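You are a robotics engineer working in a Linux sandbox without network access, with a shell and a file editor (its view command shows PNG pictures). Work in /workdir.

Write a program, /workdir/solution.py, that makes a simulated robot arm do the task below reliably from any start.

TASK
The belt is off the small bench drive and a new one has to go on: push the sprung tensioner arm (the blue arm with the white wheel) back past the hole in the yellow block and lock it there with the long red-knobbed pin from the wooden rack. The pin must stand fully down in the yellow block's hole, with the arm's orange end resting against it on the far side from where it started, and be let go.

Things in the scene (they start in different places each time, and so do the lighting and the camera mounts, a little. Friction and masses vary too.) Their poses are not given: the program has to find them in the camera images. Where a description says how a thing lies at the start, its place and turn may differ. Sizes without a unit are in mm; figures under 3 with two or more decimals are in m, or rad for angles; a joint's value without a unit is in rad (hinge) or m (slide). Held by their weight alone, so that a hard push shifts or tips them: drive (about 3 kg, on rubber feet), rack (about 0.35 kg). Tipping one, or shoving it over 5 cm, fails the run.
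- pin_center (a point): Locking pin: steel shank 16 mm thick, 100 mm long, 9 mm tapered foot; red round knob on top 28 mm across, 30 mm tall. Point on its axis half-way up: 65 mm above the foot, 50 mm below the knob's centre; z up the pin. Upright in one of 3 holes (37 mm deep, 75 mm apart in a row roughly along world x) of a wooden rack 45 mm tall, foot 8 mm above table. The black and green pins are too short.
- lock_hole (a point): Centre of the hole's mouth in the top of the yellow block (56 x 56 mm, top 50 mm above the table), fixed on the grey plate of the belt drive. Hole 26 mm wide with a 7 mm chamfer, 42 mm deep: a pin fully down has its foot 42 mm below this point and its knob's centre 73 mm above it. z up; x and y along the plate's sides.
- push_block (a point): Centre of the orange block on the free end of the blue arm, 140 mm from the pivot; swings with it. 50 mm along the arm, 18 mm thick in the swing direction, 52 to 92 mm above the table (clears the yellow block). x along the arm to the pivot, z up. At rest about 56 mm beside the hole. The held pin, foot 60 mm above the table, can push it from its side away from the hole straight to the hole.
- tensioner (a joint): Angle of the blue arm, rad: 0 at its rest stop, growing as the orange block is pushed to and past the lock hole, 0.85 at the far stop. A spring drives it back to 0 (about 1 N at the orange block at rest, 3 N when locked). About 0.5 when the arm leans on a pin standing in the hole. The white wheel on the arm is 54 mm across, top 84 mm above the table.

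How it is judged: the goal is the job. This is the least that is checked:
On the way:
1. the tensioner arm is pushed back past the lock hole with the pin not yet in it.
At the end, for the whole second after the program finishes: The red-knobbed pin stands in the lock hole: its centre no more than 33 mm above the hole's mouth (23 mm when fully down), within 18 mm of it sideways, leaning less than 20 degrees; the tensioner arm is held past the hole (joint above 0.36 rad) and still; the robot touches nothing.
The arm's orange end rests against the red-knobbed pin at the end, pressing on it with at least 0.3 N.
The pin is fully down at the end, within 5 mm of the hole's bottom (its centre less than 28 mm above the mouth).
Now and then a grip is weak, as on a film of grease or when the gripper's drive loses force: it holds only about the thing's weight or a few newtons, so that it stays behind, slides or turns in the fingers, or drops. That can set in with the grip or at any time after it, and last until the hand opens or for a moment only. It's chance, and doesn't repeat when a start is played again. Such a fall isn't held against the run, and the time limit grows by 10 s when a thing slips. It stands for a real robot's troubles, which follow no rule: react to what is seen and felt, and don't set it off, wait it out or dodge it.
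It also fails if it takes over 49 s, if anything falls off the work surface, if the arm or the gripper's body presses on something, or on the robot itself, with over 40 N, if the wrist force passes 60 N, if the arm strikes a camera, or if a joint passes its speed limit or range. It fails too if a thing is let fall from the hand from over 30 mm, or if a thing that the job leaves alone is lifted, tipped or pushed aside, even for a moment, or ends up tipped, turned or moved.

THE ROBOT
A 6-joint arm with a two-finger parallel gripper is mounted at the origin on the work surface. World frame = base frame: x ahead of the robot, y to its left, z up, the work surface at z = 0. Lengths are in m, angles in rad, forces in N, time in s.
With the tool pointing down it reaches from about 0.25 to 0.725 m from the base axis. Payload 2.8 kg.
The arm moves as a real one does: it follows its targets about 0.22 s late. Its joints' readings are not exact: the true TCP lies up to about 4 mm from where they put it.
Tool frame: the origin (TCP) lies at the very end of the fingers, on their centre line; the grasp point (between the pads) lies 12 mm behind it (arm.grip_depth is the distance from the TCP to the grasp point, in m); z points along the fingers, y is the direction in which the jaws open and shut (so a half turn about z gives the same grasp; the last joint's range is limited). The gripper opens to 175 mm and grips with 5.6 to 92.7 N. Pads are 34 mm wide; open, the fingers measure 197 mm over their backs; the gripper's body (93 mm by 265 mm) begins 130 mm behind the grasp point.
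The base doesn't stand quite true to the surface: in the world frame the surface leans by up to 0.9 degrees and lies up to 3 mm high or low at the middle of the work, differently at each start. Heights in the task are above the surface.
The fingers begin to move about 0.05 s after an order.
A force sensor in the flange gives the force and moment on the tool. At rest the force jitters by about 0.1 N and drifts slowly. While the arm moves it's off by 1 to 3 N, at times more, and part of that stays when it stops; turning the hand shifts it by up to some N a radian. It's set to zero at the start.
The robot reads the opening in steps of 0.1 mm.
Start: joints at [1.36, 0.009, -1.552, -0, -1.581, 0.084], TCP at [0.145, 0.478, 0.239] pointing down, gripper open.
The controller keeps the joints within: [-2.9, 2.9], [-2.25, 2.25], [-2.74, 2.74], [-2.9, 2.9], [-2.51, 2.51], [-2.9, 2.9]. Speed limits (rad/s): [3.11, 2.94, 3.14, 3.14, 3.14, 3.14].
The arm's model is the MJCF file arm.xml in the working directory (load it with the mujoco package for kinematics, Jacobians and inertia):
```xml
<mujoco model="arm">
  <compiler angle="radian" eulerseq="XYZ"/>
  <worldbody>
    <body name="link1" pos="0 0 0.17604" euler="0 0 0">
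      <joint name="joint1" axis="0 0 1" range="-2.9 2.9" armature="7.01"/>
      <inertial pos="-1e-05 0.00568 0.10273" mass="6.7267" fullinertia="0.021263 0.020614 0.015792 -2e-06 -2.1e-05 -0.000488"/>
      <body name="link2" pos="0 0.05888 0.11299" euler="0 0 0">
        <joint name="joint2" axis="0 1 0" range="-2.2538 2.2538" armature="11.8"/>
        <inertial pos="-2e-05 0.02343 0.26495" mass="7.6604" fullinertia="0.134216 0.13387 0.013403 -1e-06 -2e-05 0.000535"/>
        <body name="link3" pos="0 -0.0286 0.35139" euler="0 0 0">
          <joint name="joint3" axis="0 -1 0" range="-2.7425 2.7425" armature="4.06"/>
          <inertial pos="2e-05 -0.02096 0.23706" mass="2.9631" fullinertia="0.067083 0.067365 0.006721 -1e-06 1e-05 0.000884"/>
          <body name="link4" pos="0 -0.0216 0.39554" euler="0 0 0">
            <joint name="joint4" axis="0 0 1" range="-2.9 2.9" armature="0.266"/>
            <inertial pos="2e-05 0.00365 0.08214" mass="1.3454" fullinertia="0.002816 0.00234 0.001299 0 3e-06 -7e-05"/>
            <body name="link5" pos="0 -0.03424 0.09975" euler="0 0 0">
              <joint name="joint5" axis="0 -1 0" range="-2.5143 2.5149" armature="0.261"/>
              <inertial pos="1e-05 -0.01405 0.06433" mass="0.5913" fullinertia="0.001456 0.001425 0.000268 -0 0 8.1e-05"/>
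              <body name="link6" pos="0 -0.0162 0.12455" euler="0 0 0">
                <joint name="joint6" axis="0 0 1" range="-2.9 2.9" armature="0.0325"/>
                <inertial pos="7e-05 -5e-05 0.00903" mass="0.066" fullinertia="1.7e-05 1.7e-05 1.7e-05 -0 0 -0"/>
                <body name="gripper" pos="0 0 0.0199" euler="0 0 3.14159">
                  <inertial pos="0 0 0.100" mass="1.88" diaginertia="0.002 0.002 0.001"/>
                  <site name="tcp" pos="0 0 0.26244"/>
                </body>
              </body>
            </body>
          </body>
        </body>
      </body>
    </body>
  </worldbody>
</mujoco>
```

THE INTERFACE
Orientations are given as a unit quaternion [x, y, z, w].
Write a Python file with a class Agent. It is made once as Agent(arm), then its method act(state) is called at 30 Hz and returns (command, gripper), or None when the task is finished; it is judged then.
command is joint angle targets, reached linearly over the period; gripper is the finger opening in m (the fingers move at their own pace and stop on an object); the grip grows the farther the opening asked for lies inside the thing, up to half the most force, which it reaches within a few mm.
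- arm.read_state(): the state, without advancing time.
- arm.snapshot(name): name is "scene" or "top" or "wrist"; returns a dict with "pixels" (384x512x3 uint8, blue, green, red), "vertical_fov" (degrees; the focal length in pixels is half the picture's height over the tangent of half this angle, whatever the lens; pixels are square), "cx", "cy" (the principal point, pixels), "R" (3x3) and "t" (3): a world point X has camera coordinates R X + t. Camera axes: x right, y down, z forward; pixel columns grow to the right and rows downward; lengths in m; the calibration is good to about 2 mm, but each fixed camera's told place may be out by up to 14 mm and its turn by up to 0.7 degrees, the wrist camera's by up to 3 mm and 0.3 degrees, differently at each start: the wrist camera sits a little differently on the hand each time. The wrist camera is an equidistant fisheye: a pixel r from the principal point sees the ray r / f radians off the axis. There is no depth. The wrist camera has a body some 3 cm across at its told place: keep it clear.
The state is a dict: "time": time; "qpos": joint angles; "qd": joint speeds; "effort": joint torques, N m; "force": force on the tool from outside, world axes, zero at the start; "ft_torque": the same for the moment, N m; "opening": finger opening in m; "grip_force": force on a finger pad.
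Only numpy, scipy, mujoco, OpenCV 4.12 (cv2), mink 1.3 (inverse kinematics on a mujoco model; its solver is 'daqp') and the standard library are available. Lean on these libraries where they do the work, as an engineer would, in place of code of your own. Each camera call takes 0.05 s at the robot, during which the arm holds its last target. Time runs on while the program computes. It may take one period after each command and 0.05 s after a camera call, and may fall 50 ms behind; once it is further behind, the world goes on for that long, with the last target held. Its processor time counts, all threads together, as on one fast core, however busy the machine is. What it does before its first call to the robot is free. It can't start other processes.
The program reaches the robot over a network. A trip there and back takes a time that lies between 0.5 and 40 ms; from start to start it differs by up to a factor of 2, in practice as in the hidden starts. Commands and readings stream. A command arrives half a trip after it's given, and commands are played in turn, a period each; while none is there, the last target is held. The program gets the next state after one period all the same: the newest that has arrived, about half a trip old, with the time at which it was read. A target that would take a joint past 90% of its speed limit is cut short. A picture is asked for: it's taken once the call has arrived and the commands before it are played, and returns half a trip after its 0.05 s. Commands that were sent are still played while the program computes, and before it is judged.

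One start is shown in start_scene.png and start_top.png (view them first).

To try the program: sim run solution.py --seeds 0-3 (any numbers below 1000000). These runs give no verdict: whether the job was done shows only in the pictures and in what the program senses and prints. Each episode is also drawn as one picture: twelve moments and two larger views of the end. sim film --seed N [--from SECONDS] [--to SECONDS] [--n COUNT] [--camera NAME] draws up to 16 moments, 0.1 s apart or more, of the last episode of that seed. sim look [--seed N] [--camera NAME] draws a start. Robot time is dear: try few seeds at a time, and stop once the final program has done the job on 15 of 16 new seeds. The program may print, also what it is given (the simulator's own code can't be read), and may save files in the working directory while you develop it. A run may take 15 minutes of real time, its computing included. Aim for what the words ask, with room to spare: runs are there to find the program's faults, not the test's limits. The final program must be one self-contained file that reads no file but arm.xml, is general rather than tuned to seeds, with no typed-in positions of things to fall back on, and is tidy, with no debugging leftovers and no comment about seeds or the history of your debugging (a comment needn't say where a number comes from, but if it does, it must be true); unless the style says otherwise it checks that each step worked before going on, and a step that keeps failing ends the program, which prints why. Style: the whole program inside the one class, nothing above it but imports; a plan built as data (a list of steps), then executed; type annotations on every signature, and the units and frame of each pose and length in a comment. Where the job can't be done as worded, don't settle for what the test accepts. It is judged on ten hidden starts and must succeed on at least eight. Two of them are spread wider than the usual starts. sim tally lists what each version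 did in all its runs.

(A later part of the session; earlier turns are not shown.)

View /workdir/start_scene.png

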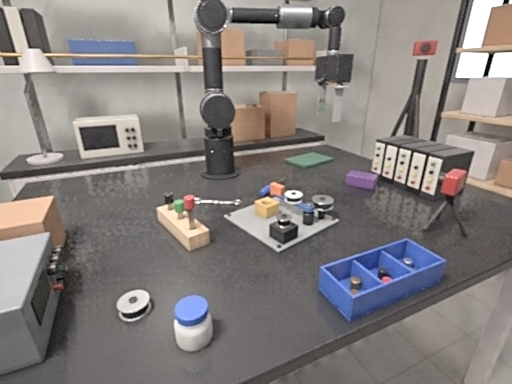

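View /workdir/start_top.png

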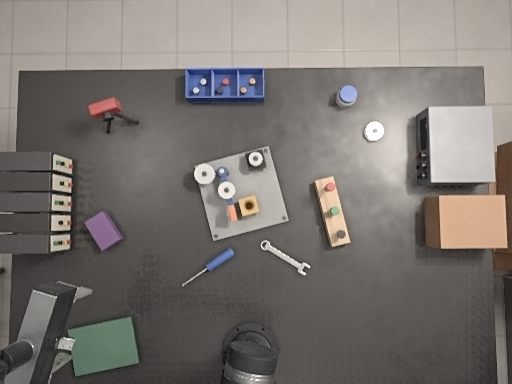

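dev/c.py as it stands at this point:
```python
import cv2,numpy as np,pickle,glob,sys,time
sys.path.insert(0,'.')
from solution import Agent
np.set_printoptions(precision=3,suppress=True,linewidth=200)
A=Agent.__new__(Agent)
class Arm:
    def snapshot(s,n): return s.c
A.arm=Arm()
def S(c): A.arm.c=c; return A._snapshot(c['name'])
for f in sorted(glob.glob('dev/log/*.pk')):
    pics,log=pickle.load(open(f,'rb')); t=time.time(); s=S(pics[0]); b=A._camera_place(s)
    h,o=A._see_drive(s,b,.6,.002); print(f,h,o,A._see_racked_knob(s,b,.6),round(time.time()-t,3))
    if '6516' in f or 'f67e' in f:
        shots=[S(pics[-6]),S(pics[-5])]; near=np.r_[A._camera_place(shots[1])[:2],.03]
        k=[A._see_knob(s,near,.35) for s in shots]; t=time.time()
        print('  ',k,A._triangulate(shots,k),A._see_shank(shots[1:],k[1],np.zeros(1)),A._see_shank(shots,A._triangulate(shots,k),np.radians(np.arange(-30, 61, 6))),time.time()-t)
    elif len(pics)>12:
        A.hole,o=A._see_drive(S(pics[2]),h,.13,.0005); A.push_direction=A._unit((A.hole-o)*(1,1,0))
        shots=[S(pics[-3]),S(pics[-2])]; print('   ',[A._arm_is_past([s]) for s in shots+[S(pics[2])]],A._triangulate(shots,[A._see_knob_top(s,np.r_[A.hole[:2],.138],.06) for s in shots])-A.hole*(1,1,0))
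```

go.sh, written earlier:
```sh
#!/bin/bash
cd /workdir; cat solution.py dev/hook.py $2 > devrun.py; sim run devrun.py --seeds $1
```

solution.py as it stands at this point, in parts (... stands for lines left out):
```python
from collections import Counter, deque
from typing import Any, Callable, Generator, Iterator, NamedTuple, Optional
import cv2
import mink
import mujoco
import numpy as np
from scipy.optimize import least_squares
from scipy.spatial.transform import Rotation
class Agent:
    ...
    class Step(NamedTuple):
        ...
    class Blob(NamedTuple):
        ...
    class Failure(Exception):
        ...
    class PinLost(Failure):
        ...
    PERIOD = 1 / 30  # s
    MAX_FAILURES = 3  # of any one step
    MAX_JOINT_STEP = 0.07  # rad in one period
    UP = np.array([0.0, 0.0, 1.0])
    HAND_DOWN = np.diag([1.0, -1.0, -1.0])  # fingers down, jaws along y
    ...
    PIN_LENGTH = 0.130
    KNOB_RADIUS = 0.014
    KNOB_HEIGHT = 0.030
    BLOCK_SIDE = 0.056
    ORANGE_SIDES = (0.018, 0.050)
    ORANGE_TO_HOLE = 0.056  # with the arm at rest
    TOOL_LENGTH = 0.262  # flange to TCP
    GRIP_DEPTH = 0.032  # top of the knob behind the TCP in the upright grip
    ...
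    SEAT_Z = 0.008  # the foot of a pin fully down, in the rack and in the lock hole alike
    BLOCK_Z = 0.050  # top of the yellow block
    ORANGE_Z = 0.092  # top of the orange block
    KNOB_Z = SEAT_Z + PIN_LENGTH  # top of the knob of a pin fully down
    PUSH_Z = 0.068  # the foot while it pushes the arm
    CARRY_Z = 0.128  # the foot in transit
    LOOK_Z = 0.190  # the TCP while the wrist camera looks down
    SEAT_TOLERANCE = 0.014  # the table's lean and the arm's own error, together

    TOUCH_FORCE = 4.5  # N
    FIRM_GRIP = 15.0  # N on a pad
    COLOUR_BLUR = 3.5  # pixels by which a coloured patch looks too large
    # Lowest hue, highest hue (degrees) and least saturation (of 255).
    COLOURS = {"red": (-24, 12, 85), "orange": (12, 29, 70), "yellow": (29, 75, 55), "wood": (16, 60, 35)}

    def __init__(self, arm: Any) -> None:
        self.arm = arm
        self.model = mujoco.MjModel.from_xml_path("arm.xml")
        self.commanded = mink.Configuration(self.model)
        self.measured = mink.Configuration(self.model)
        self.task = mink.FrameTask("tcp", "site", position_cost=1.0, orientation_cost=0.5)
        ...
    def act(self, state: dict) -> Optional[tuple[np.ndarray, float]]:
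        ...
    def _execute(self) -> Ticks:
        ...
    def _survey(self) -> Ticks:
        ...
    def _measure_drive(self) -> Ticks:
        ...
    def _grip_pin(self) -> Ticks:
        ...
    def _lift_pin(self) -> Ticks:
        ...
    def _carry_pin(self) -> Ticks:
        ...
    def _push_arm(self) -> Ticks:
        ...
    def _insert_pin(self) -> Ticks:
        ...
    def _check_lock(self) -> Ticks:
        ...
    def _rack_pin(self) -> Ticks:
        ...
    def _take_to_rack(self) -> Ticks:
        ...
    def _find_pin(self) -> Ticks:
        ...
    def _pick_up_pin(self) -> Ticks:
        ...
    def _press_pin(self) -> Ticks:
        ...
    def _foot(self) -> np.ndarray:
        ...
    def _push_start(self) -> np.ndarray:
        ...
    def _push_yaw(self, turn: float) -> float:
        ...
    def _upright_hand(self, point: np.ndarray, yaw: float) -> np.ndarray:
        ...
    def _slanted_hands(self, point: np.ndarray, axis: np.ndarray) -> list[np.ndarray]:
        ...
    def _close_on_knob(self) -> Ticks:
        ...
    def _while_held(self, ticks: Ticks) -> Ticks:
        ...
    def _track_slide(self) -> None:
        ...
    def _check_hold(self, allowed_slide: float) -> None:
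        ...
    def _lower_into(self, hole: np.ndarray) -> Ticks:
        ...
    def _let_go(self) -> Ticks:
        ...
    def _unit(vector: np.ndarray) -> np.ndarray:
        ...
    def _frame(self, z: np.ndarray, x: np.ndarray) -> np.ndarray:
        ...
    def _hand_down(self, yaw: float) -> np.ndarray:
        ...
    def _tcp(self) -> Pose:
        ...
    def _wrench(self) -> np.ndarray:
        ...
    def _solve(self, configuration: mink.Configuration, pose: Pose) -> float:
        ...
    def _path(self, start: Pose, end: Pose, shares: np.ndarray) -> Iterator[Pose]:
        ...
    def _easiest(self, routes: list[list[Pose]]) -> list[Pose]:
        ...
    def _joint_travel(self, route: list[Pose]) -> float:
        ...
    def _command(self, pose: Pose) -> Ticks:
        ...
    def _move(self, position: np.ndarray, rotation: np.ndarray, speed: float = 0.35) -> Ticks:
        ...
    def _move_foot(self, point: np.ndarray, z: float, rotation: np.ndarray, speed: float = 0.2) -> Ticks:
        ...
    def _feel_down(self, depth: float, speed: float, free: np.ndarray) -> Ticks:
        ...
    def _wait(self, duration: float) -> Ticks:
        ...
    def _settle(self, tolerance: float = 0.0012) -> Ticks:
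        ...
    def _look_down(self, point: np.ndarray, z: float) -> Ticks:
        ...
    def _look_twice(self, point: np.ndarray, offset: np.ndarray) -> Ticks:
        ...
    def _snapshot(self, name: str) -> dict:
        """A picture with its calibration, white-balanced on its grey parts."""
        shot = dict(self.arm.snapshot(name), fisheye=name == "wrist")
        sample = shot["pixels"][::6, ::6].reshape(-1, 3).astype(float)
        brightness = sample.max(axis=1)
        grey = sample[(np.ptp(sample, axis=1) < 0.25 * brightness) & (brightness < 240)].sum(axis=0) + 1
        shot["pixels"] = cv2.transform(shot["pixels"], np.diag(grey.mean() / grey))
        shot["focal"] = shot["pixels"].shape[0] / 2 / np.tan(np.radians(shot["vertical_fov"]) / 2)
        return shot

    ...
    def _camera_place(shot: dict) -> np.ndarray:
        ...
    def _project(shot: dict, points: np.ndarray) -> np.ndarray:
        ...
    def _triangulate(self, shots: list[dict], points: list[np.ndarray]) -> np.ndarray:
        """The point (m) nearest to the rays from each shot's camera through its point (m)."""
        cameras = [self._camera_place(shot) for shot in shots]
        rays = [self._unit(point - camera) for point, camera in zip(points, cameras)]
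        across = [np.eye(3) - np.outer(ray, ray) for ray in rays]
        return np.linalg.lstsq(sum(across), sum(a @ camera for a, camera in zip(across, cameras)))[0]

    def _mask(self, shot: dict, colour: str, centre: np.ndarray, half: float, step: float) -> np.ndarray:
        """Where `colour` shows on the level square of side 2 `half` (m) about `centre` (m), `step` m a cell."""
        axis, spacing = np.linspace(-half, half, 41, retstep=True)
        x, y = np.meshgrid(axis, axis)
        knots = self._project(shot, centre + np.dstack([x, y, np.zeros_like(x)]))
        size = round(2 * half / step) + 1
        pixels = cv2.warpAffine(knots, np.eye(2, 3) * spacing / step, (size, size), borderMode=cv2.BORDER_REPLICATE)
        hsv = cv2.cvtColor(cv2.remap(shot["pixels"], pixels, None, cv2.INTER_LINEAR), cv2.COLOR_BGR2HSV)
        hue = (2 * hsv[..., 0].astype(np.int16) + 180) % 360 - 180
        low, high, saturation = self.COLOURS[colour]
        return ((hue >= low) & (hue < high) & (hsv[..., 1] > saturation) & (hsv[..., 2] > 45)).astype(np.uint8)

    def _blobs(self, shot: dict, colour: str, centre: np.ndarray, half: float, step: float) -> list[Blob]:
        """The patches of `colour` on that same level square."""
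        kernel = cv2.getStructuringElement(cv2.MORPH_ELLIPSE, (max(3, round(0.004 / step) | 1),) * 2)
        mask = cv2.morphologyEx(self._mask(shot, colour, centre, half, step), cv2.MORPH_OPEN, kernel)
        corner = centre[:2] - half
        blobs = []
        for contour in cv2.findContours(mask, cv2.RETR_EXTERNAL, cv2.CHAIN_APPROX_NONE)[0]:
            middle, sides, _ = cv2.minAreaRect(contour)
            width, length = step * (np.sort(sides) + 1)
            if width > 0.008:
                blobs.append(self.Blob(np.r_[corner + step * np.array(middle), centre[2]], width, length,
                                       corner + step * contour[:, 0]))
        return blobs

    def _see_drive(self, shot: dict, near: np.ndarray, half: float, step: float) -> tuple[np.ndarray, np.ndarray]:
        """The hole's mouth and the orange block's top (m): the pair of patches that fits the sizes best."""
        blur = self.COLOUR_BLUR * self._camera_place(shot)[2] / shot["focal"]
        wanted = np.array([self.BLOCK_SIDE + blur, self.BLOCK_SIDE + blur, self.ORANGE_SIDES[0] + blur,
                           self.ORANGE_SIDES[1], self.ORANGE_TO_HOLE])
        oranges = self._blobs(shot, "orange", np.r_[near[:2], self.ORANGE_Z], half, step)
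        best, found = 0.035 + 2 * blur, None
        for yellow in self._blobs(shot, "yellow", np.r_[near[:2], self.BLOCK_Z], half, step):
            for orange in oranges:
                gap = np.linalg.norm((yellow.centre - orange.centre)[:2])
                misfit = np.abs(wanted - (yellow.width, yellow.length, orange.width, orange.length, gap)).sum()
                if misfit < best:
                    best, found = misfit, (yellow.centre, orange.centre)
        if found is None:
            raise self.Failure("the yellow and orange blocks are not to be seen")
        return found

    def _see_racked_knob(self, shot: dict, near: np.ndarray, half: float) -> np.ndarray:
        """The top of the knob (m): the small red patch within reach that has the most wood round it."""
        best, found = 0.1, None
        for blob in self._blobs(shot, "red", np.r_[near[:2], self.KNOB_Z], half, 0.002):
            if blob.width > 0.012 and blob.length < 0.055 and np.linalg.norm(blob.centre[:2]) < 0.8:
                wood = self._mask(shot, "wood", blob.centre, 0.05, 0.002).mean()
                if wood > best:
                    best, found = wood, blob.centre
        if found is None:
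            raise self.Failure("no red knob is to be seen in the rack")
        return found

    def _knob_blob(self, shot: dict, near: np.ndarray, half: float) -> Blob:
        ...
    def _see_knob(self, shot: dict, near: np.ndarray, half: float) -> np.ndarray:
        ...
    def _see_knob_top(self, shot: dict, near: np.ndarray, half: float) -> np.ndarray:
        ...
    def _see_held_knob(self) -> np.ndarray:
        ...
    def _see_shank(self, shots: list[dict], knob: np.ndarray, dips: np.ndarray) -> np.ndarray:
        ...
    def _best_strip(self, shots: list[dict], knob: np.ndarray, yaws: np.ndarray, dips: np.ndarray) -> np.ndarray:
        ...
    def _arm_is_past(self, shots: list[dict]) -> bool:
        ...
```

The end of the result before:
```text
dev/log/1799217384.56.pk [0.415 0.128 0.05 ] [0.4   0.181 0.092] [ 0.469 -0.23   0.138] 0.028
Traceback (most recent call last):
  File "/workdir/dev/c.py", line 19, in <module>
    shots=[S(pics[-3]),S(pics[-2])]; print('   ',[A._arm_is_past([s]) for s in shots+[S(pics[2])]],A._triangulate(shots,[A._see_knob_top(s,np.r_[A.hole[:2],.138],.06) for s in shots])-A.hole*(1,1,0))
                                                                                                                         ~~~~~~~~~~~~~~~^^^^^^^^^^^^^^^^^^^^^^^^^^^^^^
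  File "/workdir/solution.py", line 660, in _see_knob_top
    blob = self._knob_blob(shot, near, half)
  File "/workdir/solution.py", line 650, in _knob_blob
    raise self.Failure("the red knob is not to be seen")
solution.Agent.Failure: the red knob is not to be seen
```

```bash
cd /workdir; rm dev/log/1799217384.56.pk; python3 dev/c.py; wc solution.py
```

```text
dev/log/1799217384.72.pk [ 0.469 -0.01   0.05 ] [0.475 0.048 0.092] [ 0.583 -0.292  0.138] 0.031
    [False, True, False] [-0.003  0.008  0.134]
  702  4362 38452 solution.py
Traceback (most recent call last):
  File "/workdir/dev/c.py", line 12, in <module>
    h,o=A._see_drive(s,b,.6,.002); print(f,h,o,A._see_racked_knob(s,b,.6),round(time.time()-t,3))
        ~~~~~~~~~~~~^^^^^^^^^^^^^
  File "/workdir/solution.py", line 630, in _see_drive
    raise self.Failure("the yellow and orange blocks are not to be seen")
solution.Agent.Failure: the yellow and orange blocks are not to be seen
```

```bash
cd /workdir; cat > dev/b.py <<'E'
import cv2,numpy as np,pickle,glob,sys
sys.path.insert(0,'.')
from solution import Agent
np.set_printoptions(precision=1,suppress=True,linewidth=200)
A=Agent.__new__(Agent)
class Arm:
    def snapshot(s,n): return s.c
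A.arm=Arm()
def S(c): A.arm.c=c; return A._snapshot(c['name'])
ims=[]
for f in sorted(glob.glob('dev/log/*.pk')):
    pics,log=pickle.load(open(f,'rb')); s=S([p for p in pics if p['name']=='top'][0])
    o=np.zeros((401,401,3),np.uint8)
    for c,col in (('red',(0,0,255)),('orange',(255,0,255)),('yellow',(0,255,255))): o[A._mask(s,c,np.array([.5,-.05,.06]),.4,.002)>0]=col
    ims.append(o[:,80:330])
    print(f,[(c,[(round(b.width*1e3),round(b.length*1e3)) for b in A._blobs(s,c,np.array([.5,0.15,.06]),.25,.002)]) for c in ('orange','yellow')])
while len(ims)%6: ims.append(ims[0]*0)
cv2.imwrite('m.png',np.vstack([np.hstack(ims[i:i+6]) for i in range(0,len(ims),6)]))
E
python3 dev/b.py
```

View /workdir/m.png

```text
dev/log/1799217384.72.pk [('orange', [(14, 38)]), ('yellow', [(63, 67)])]
dev/log/1799217463_27fa.pk [('orange', [(20, 40)]), ('yellow', [(46, 47), (10, 42)])]
dev/log/1799217463_5728.pk [('orange', [(28, 43)]), ('yellow', [(60, 72)])]
dev/log/1799217463_835e.pk [('orange', [(18, 42)]), ('yellow', [(57, 58)])]
dev/log/1799217463_e44c.pk [('orange', [(19, 44)]), ('yellow', [(55, 61)])]
dev/log/1799217472_01f8.pk [('orange', [(17, 37)]), ('yellow', [(63, 66)])]
dev/log/1799217511_5ff0.pk [('orange', [(23, 43)]), ('yellow', [(60, 67)])]
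dev/log/1799217561_6516.pk [('orange', [(20, 42)]), ('yellow', [(60, 63)])]
dev/log/1799217561_ed83.pk [('orange', [(30, 46)]), ('yellow', [(64, 71)])]
dev/log/1799217561_f67e.pk [('orange', [(20, 37)]), ('yellow', [(51, 61)])]
```

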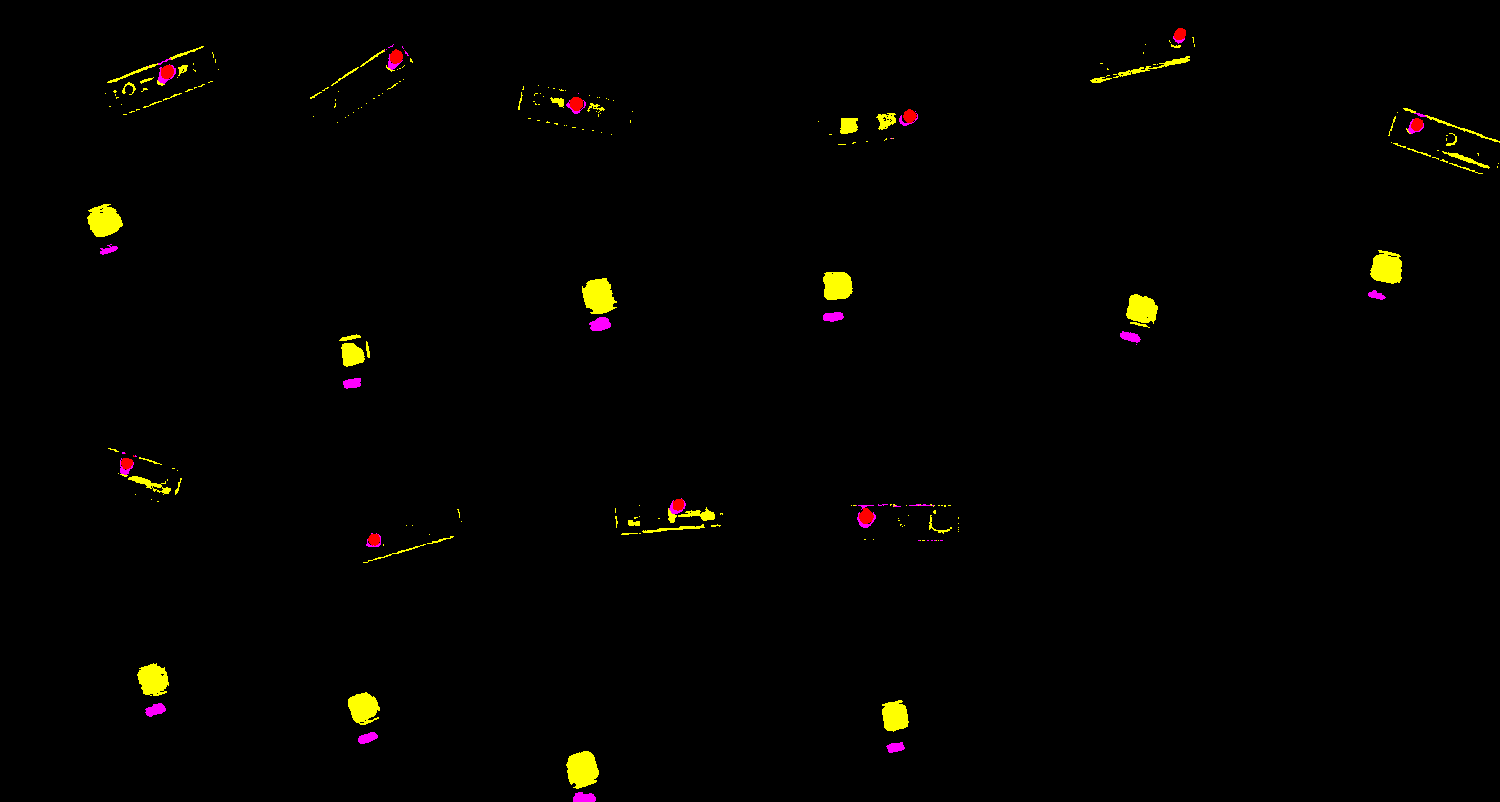

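```bash
cd /workdir; python3 - <<'E'
s=open('solution.py').read()
def rep(a,b):
    global s
    assert s.count(a)==1,(s.count(a),a)
    s=s.replace(a,b)
rep('''        sample = shot["pixels"][::6, ::6].reshape(-1, 3).astype(float)
        brightness = sample.max(axis=1)
        grey = sample[(np.ptp(sample, axis=1) < 0.25 * brightness) & (brightness < 240)].sum(axis=0) + 1
''','''        sample = shot["pixels"][::6, ::6].reshape(-1, 3) + 1.0
        grey = np.median(sample / sample.mean(axis=1, keepdims=True), axis=0)
''')
rep('white-balanced on its grey parts','white-balanced on the grey that fills most of it')
rep('''    COLOURS = {"red": (-24, 12, 85), "orange": (12, 29, 70), "yellow": (29, 75, 55), "wood": (16, 60, 35)}
''','''    COLOURS = {"red": (-24, 12, 70), "orange": (11, 29, 45), "yellow": (29, 75, 35), "wood": (14, 70, 22)}
''')
rep('''    def _mask(self, shot: dict, colour: str, centre: np.ndarray, half: float, step: float) -> np.ndarray:
        """Where `colour` shows on the level square of side 2 `half` (m) about `centre` (m), `step` m a cell."""''',
'''    def _strength(self, shot: dict, colour: str, centre: np.ndarray, half: float, step: float) -> np.ndarray:
        """The saturation of `colour` on the level square of side 2 `half` (m) about `centre` (m), `step` m a cell."""''')
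rep('''        return ((hue >= low) & (hue < high) & (hsv[..., 1] > saturation) & (hsv[..., 2] > 45)).astype(np.uint8)
''','''        return hsv[..., 1] * ((hue >= low) & (hue < high) & (hsv[..., 1] > saturation) & (hsv[..., 2] > 45))
''')
a=s.index('    def _blobs('); b=s.index('    def _see_drive(')
s=s[:a]+'''    def _blobs(self, shot: dict, colour: str, centre: np.ndarray, half: float, step: float,
               saturations: tuple[int, ...] = (0,)) -> list[Blob]:
        """The patches of `colour` on that same level square, cut out at each of `saturations`."""
        kernel = cv2.getStructuringElement(cv2.MORPH_ELLIPSE, (max(3, round(0.004 / step) | 1),) * 2)
        strength = self._strength(shot, colour, centre, half, step)
        corner = centre[:2] - half
        blobs = []
        for saturation in saturations:
            mask = cv2.morphologyEx((strength > saturation).astype(np.uint8), cv2.MORPH_OPEN, kernel)
            for contour in cv2.findContours(mask, cv2.RETR_EXTERNAL, cv2.CHAIN_APPROX_NONE)[0]:
                middle, sides, _ = cv2.minAreaRect(contour)
                width, length = step * (np.sort(sides) + 1)
                if width > 0.01:
                    blobs.append(self.Blob(np.r_[corner + step * np.array(middle), centre[2]], width, length,
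                                           corner + step * contour[:, 0]))
        return blobs

'''+s[b:]
rep('''        oranges = self._blobs(shot, "orange", np.r_[near[:2], self.ORANGE_Z], half, step)
''','''        saturations = (35, 50, 65, 80)
        oranges = self._blobs(shot, "orange", np.r_[near[:2], self.ORANGE_Z], half, step, saturations)
''')
rep('self.BLOCK_Z], half, step):','self.BLOCK_Z], half, step, saturations):')
rep('wood = self._mask(shot, "wood", blob.centre, 0.05, 0.002).mean()','wood = np.mean(self._strength(shot, "wood", blob.centre, 0.05, 0.002) > 0)')
rep('COLOUR_BLUR = 3.5','COLOUR_BLUR = 3.0')
open('solution.py','w').write(s)
E
sed -i 's/A._mask/A._strength/' dev/b.py; python3 dev/c.py
cat > dev/d.py <<'E'
# margin between the true pair's misfit and the best false pair, and between the true knob's wood share and the next
exec(open('dev/c.py').read().split('for f in')[0])
for f in sorted(glob.glob('dev/log/*.pk')):
    pics,log=pickle.load(open(f,'rb')); s=S([p for p in pics if p['name']=='top'][0]); b=A._camera_place(s)
    h,o=A._see_drive(s,b,.6,.002); blur=3*b[2]/s['focal']; w=np.array([.056+blur,.056+blur,.018+blur,.05,.056]); sat=(35,50,65,80)
    P=[(np.abs(w-(y.width,y.length,r.width,r.length,np.linalg.norm((y.centre-r.centre)[:2]))).sum(),np.linalg.norm(y.centre-h)<.02) for y in A._blobs(s,'yellow',np.r_[b[:2],.05],.6,.002,sat) for r in A._blobs(s,'orange',np.r_[b[:2],.092],.6,.002,sat)]
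    R=[(round(k.width*1e3),round(k.length*1e3),round(float(np.mean(A._strength(s,'wood',k.centre,.05,.002)>0)),2),round(float(np.hypot(*k.centre[:2])),2)) for k in A._blobs(s,'red',np.r_[b[:2],.138],.6,.002)]
    print(f[-9:],h[:2],round(min(p[0] for p in P if p[1]),3),round(min([p[0] for p in P if not p[1]]+[1]),3),R)
E
python3 dev/d.py
```

```text
dev/log/1799217384.72.pk [ 0.468 -0.01   0.05 ] [0.473 0.048 0.092] [ 0.584 -0.293  0.138] 0.031
    [False, True, False] [-0.002  0.008  0.136]
dev/log/1799217463_27fa.pk [0.47  0.251 0.05 ] [0.462 0.309 0.092] [ 0.545 -0.324  0.138] 0.023
    [True, True, False] [-0.003  0.006  0.141]
dev/log/1799217463_5728.pk [0.457 0.143 0.05 ] [0.457 0.191 0.092] [ 0.409 -0.234  0.138] 0.023
dev/log/1799217463_835e.pk [0.433 0.122 0.05 ] [0.427 0.177 0.092] [ 0.57  -0.211  0.138] 0.024
    [True, True, False] [-0.001  0.006  0.145]
dev/log/1799217463_e44c.pk [0.543 0.171 0.05 ] [0.517 0.217 0.092] [ 0.608 -0.365  0.138] 0.028
    [True, True, False] [-0.004  0.003  0.137]
dev/log/1799217472_01f8.pk [0.534 0.084 0.05 ] [0.508 0.136 0.092] [ 0.584 -0.193  0.138] 0.029
    [True, True, False] [-0.005  0.008  0.138]
dev/log/1799217511_5ff0.pk [0.566 0.109 0.05 ] [0.566 0.164 0.092] [ 0.51  -0.316  0.138] 0.028
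    [True, True, False] [-0.003  0.006  0.135]
dev/log/1799217561_6516.pk [0.487 0.164 0.05 ] [0.492 0.216 0.092] [ 0.5   -0.166  0.138] 0.029
384.72.pk [ 0.468 -0.01 ] 0.006 0.035 [(10, 10, 0.11, 0.67), (10, 12, 0.12, 0.7), (57, 90, 0.0, 0.97), (10, 10, 0.0, 0.88), (24, 28, 0.69, 0.65)]
3_27fa.pk [0.47  0.251] 0.012 0.082 [(10, 12, 0.2, 0.69), (12, 13, 0.13, 0.66), (13, 15, 0.18, 0.81), (57, 88, 0.0, 0.93), (26, 35, 0.44, 0.63)]
3_5728.pk [0.457 0.143] 0.026 0.084 [(62, 91, 0.01, 0.98), (26, 26, 0.66, 0.47)]
3_835e.pk [0.433 0.122] 0.009 0.069 [(13, 15, 0.12, 0.65), (62, 97, 0.0, 0.93), (12, 12, 0.0, 0.86), (26, 28, 0.5, 0.61)]
3_e44c.pk [0.543 0.171] 0.009 0.154 [(10, 12, 0.1, 0.65), (10, 12, 0.17, 0.76), (64, 106, 0.0, 0.93), (12, 16, 0.0, 0.86), (25, 26, 0.43, 0.71)]
2_01f8.pk [0.534 0.084] 0.006 0.094 [(60, 94, 0.0, 0.95), (10, 12, 0.0, 0.87), (22, 26, 0.64, 0.61)]
1_5ff0.pk [0.566 0.109] 0.007 0.155 [(60, 93, 0.0, 0.93), (24, 33, 0.61, 0.6)]
1_6516.pk [0.487 0.164] 0.013 0.136 [(67, 105, 0.0, 0.95), (22, 23, 0.52, 0.53)]
1_ed83.pk [0.424 0.288] 0.021 0.124 [(10, 12, 0.12, 0.7), (63, 98, 0.0, 0.94), (10, 12, 0.0, 0.86), (22, 23, 0.67, 0.65)]
1_f67e.pk [0.551 0.182] 0.008 0.044 [(54, 93, 0.01, 0.98), (10, 10, 0.0, 0.88), (24, 32, 0.63, 0.53)]
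Traceback (most recent call last):
  File "/workdir/dev/c.py", line 15, in <module>
    k=[A._see_knob(s,near,.35) for s in shots]; t=time.time()
       ~~~~~~~~~~~^^^^^^^^^^^^
  File "/workdir/solution.py", line 658, in _see_knob
    moments = cv2.moments((1000 * self._knob_blob(shot, near, half).outline).astype(np.float32))
                                  ~~~~~~~~~~~~~~~^^^^^^^^^^^^^^^^^^
  File "/workdir/solution.py", line 653, in _knob_blob
    raise self.Failure("the red knob is not to be seen")
solution.Agent.Failure: the red knob is not to be seen
```

```bash
cd /workdir; cat > dev/e.py <<'E'
exec(open('dev/c.py').read().split('for f in')[0])
A.COLOURS['blue']=(-165,-110,40)
for f in sorted(glob.glob('dev/log/*.pk')):
    pics,log=pickle.load(open(f,'rb')); s=S([p for p in pics if p['name']=='top'][0]); b=A._camera_place(s)
    h,o=A._see_drive(s,b,.6,.002)
    st=A._strength(s,'blue',o,.06,.002); print((st>0).sum(),st.max(), [(A._strength(s,'blue',r.centre,.06,.002)>0).sum().item() for r in A._blobs(s,'orange',np.r_[b[:2],.092],.6,.002,(50,))])
    if '6516' in f or 'f67e' in f:
        shots=[S(pics[-6]),S(pics[-5])]; near=np.r_[A._camera_place(shots[1])[:2],.03]
        for s in shots: print([k[:3] for k in A._blobs(s,'red',near,.35,.35/200)])
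E
python3 dev/e.py
```

```text
53 71 [56, 0, 0, 0, 0, 0]
75 71 [75, 0]
56 77 [58, 0]
10 44 [10, 0]
55 72 [55, 0, 0, 0]
57 73 [57, 0, 0]
45 65 [43, 0, 0]
88 82 [88, 0, 0, 0]
[(array([ 0.486, -0.028,  0.03 ]), np.float64(0.032310085296630854), np.float64(0.03762487649917602))]
[(array([ 0.473, -0.026,  0.03 ]), np.float64(0.012264573097229003), np.float64(0.035507311344146725)), (array([ 0.489, -0.031,  0.03 ]), np.float64(0.019458754777908323), np.float64(0.03827430725097656))]
60 70 [61, 0, 0]
26 49 [24, 0, 0, 0, 0]
[(array([ 0.497, -0.145,  0.03 ]), np.float64(0.02975), np.float64(0.040249999999999994))]
[(array([ 0.496, -0.145,  0.03 ]), np.float64(0.0315), np.float64(0.040249999999999994))]
```

```bash
cd /workdir; cat > dev/ed.py <<'E'
s=open('solution.py').read()
def rep(a,b):
    global s
    assert s.count(a)==1,(s.count(a),a)
    s=s.replace(a,b)
def between(a,b,new):
    global s
    i=s.index(a); j=s.index(b,i); s=s[:i]+new+s[j:]
def save(): open('solution.py','w').write(s)
E
python3 - <<'E'
exec(open('dev/ed.py').read())
rep('''"yellow": (29, 75, 35), "wood": (14, 70, 22)}''','''"yellow": (29, 75, 35),
               "wood": (14, 70, 22), "blue": (-165, -110, 30)}''')
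rep('''        kernel = cv2.getStructuringElement(cv2.MORPH_ELLIPSE, (max(3, round(0.004 / step) | 1),) * 2)
''','''        speck, glint = (cv2.getStructuringElement(cv2.MORPH_ELLIPSE, (max(3, round(size / step) | 1),) * 2)
                        for size in (0.004, 0.009))
''')
rep('''cv2.MORPH_OPEN, kernel)
''','''cv2.MORPH_OPEN, speck)
            mask = cv2.morphologyEx(mask, cv2.MORPH_CLOSE, glint)
''')
between('        oranges = self._blobs(shot, "orange"','                if misfit < best','''        yellows = self._blobs(shot, "yellow", np.r_[near[:2], self.BLOCK_Z], half, step, saturations)
        best, found = 0.035 + 2 * blur, None
        for orange in self._blobs(shot, "orange", np.r_[near[:2], self.ORANGE_Z], half, step, saturations):
            on_blue_arm = self._strength(shot, "blue", orange.centre, 0.06, 0.002).any()
            for yellow in yellows:
                gap = np.linalg.norm((yellow.centre - orange.centre)[:2])
                misfit = np.abs(wanted - (yellow.width, yellow.length, orange.width, orange.length, gap)).sum()
                misfit += 0.0 if on_blue_arm else 0.02
''')
rep('if blob.width > 0.012 and blob.length < 0.055','if blob.width > 0.015 and blob.length < 0.055')
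save()
E
python3 dev/c.py; python3 dev/d.py | cut -c1-50;  ./go.sh 7,12,14,15
```

```text
dev/log/1799217384.72.pk [ 0.468 -0.01   0.05 ] [0.473 0.048 0.092] [ 0.584 -0.293  0.138] 0.056
    [False, True, False] [-0.002  0.008  0.136]
dev/log/1799217463_27fa.pk [0.47  0.251 0.05 ] [0.462 0.309 0.092] [ 0.545 -0.324  0.138] 0.034
    [True, True, False] [-0.003  0.006  0.141]
dev/log/1799217463_5728.pk [0.457 0.143 0.05 ] [0.457 0.191 0.092] [ 0.409 -0.234  0.138] 0.037
dev/log/1799217463_835e.pk [0.433 0.122 0.05 ] [0.427 0.177 0.092] [ 0.57  -0.211  0.138] 0.05
    [True, True, False] [-0.001  0.006  0.145]
dev/log/1799217463_e44c.pk [0.543 0.171 0.05 ] [0.517 0.217 0.092] [ 0.608 -0.365  0.138] 0.045
    [True, True, False] [-0.004  0.003  0.138]
dev/log/1799217472_01f8.pk [0.534 0.084 0.05 ] [0.508 0.136 0.092] [ 0.584 -0.193  0.138] 0.046
    [True, True, False] [-0.005  0.008  0.138]
dev/log/1799217511_5ff0.pk [0.566 0.109 0.05 ] [0.566 0.164 0.092] [ 0.51  -0.316  0.138] 0.042
    [True, True, False] [-0.003  0.006  0.135]
dev/log/1799217561_6516.pk [0.487 0.164 0.05 ] [0.492 0.216 0.092] [ 0.5   -0.166  0.138] 0.039
   [array([ 0.486, -0.028,  0.03 ]), array([ 0.483, -0.03 ,  0.03 ])] [ 0.481 -0.034  0.011] [ 0.267  0.964 -0.   ] [0.274 0.954 0.122] 0.15271782875061035
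dev/log/1799217561_ed83.pk [0.424 0.288 0.05 ] [0.427 0.338 0.092] [ 0.603 -0.232  0.138] 0.05
dev/log/1799217561_f67e.pk [0.551 0.182 0.05 ] [0.548 0.237 0.092] [ 0.489 -0.213  0.138] 0.037
   [array([ 0.497, -0.145,  0.03 ]), array([ 0.496, -0.145,  0.03 ])] [ 0.496 -0.147  0.023] [-0.026  1.    -0.   ] [-0.026  0.992  0.122] 0.11751723289489746
384.72.pk [ 0.468 -0.01 ] 0.006 0.036 [(10, 10, 0.
3_27fa.pk [0.47  0.251] 0.012 0.067 [(10, 12, 0.2,
3_5728.pk [0.457 0.143] 0.026 0.084 [(62, 92, 0.0,
3_835e.pk [0.433 0.122] 0.009 0.065 [(12, 14, 0.13
3_e44c.pk [0.543 0.171] 0.009 0.131 [(10, 12, 0.1,
2_01f8.pk [0.534 0.084] 0.006 0.15 [(60, 94, 0.0, 
1_5ff0.pk [0.566 0.109] 0.007 0.152 [(62, 93, 0.0,
1_6516.pk [0.487 0.164] 0.013 0.127 [(67, 105, 0.0
1_ed83.pk [0.424 0.288] 0.021 0.122 [(10, 12, 0.12
1_f67e.pk [0.551 0.182] 0.008 0.09 [(54, 93, 0.01,
seed 7: ran (23.32 s)
  peaks (forces smoothed over 0.04 s; joint_speed as a share of its limit): {'wrist_N': 14.54, 'joint_speed': 0.42}
  printed:
    LOG dev/log/1799218194_a66e.pk
    21.9 s: the tensioner is locked.
    [survey 0.0] [measure drive 0.0] [grip pin 2.9] [lift pin 7.5] sl0/z30 [carry pin 9.2] sl0/z128 sl0/z68 [push arm 13.1] sl0/z68 [insert pin 14.9] sl0/z14 [check lock 19.6] tri[452.3 152.2 140.2] rel[-0.8  7.3]
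seed 12: ran (25.09 s)
  peaks (forces smoothed over 0.04 s; joint_speed as a share of its limit): {'wrist_N': 12.06, 'joint_speed': 0.42}
  printed:
    LOG dev/log/1799218195_e523.pk
    23.7 s: the tensioner is locked.
    [survey 0.0] [measure drive 0.0] [grip pin 2.8] [lift pin 7.7] sl0/z30 [carry pin 9.4] sl0/z128 sl0/z68 [push arm 13.9] sl0/z68 [insert pin 15.7] sl0/z3 [check lock 21.4] tri[422.4 285.4 135.1] rel[-0.7  8.5]
seed 14: ran (23.99 s)
  peaks (forces smoothed over 0.04 s; joint_speed as a share of its limit): {'wrist_N': 14.96, 'joint_speed': 0.53}
  printed:
    LOG dev/log/1799218195_1f6a.pk
    22.6 s: the tensioner is locked.
    [survey 0.0] [measure drive 0.0] [grip pin 3.3] [lift pin 7.8] sl0/z30 [carry pin 9.5] sl0/z128 sl0/z68 [push arm 13.0] sl0/z68 [insert pin 14.7] sl0/z6 [check lock 20.1] tri[518.1 -30.9 139.7] rel[-2.9  4.9]
seed 15: ran (2.02 s)
  peaks (forces smoothed over 0.04 s; joint_speed as a share of its limit): {'wrist_N': 0.08, 'joint_speed': 0.0}
  printed:
    LOG dev/log/1799218195_c5f3.pk
    0.0 s: 'survey' failed: no red knob is to be seen in the rack
    0.3 s: 'survey' failed: no red knob is to be seen in the rack
    0.5 s: 'survey' failed: no red knob is to be seen in the rack
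    Giving up: 'survey' keeps failing.
    [survey 0.0] [survey 0.2] [survey 0.5]
seed 7 drawn, picture: /workdir/pics/film_18_7.png
seed 12 drawn, picture: /workdir/pics/film_18_12.png
seed 14 drawn, picture: /workdir/pics/film_18_14.png
seed 15 drawn, picture: /workdir/pics/film_18_15.png
4 run
```

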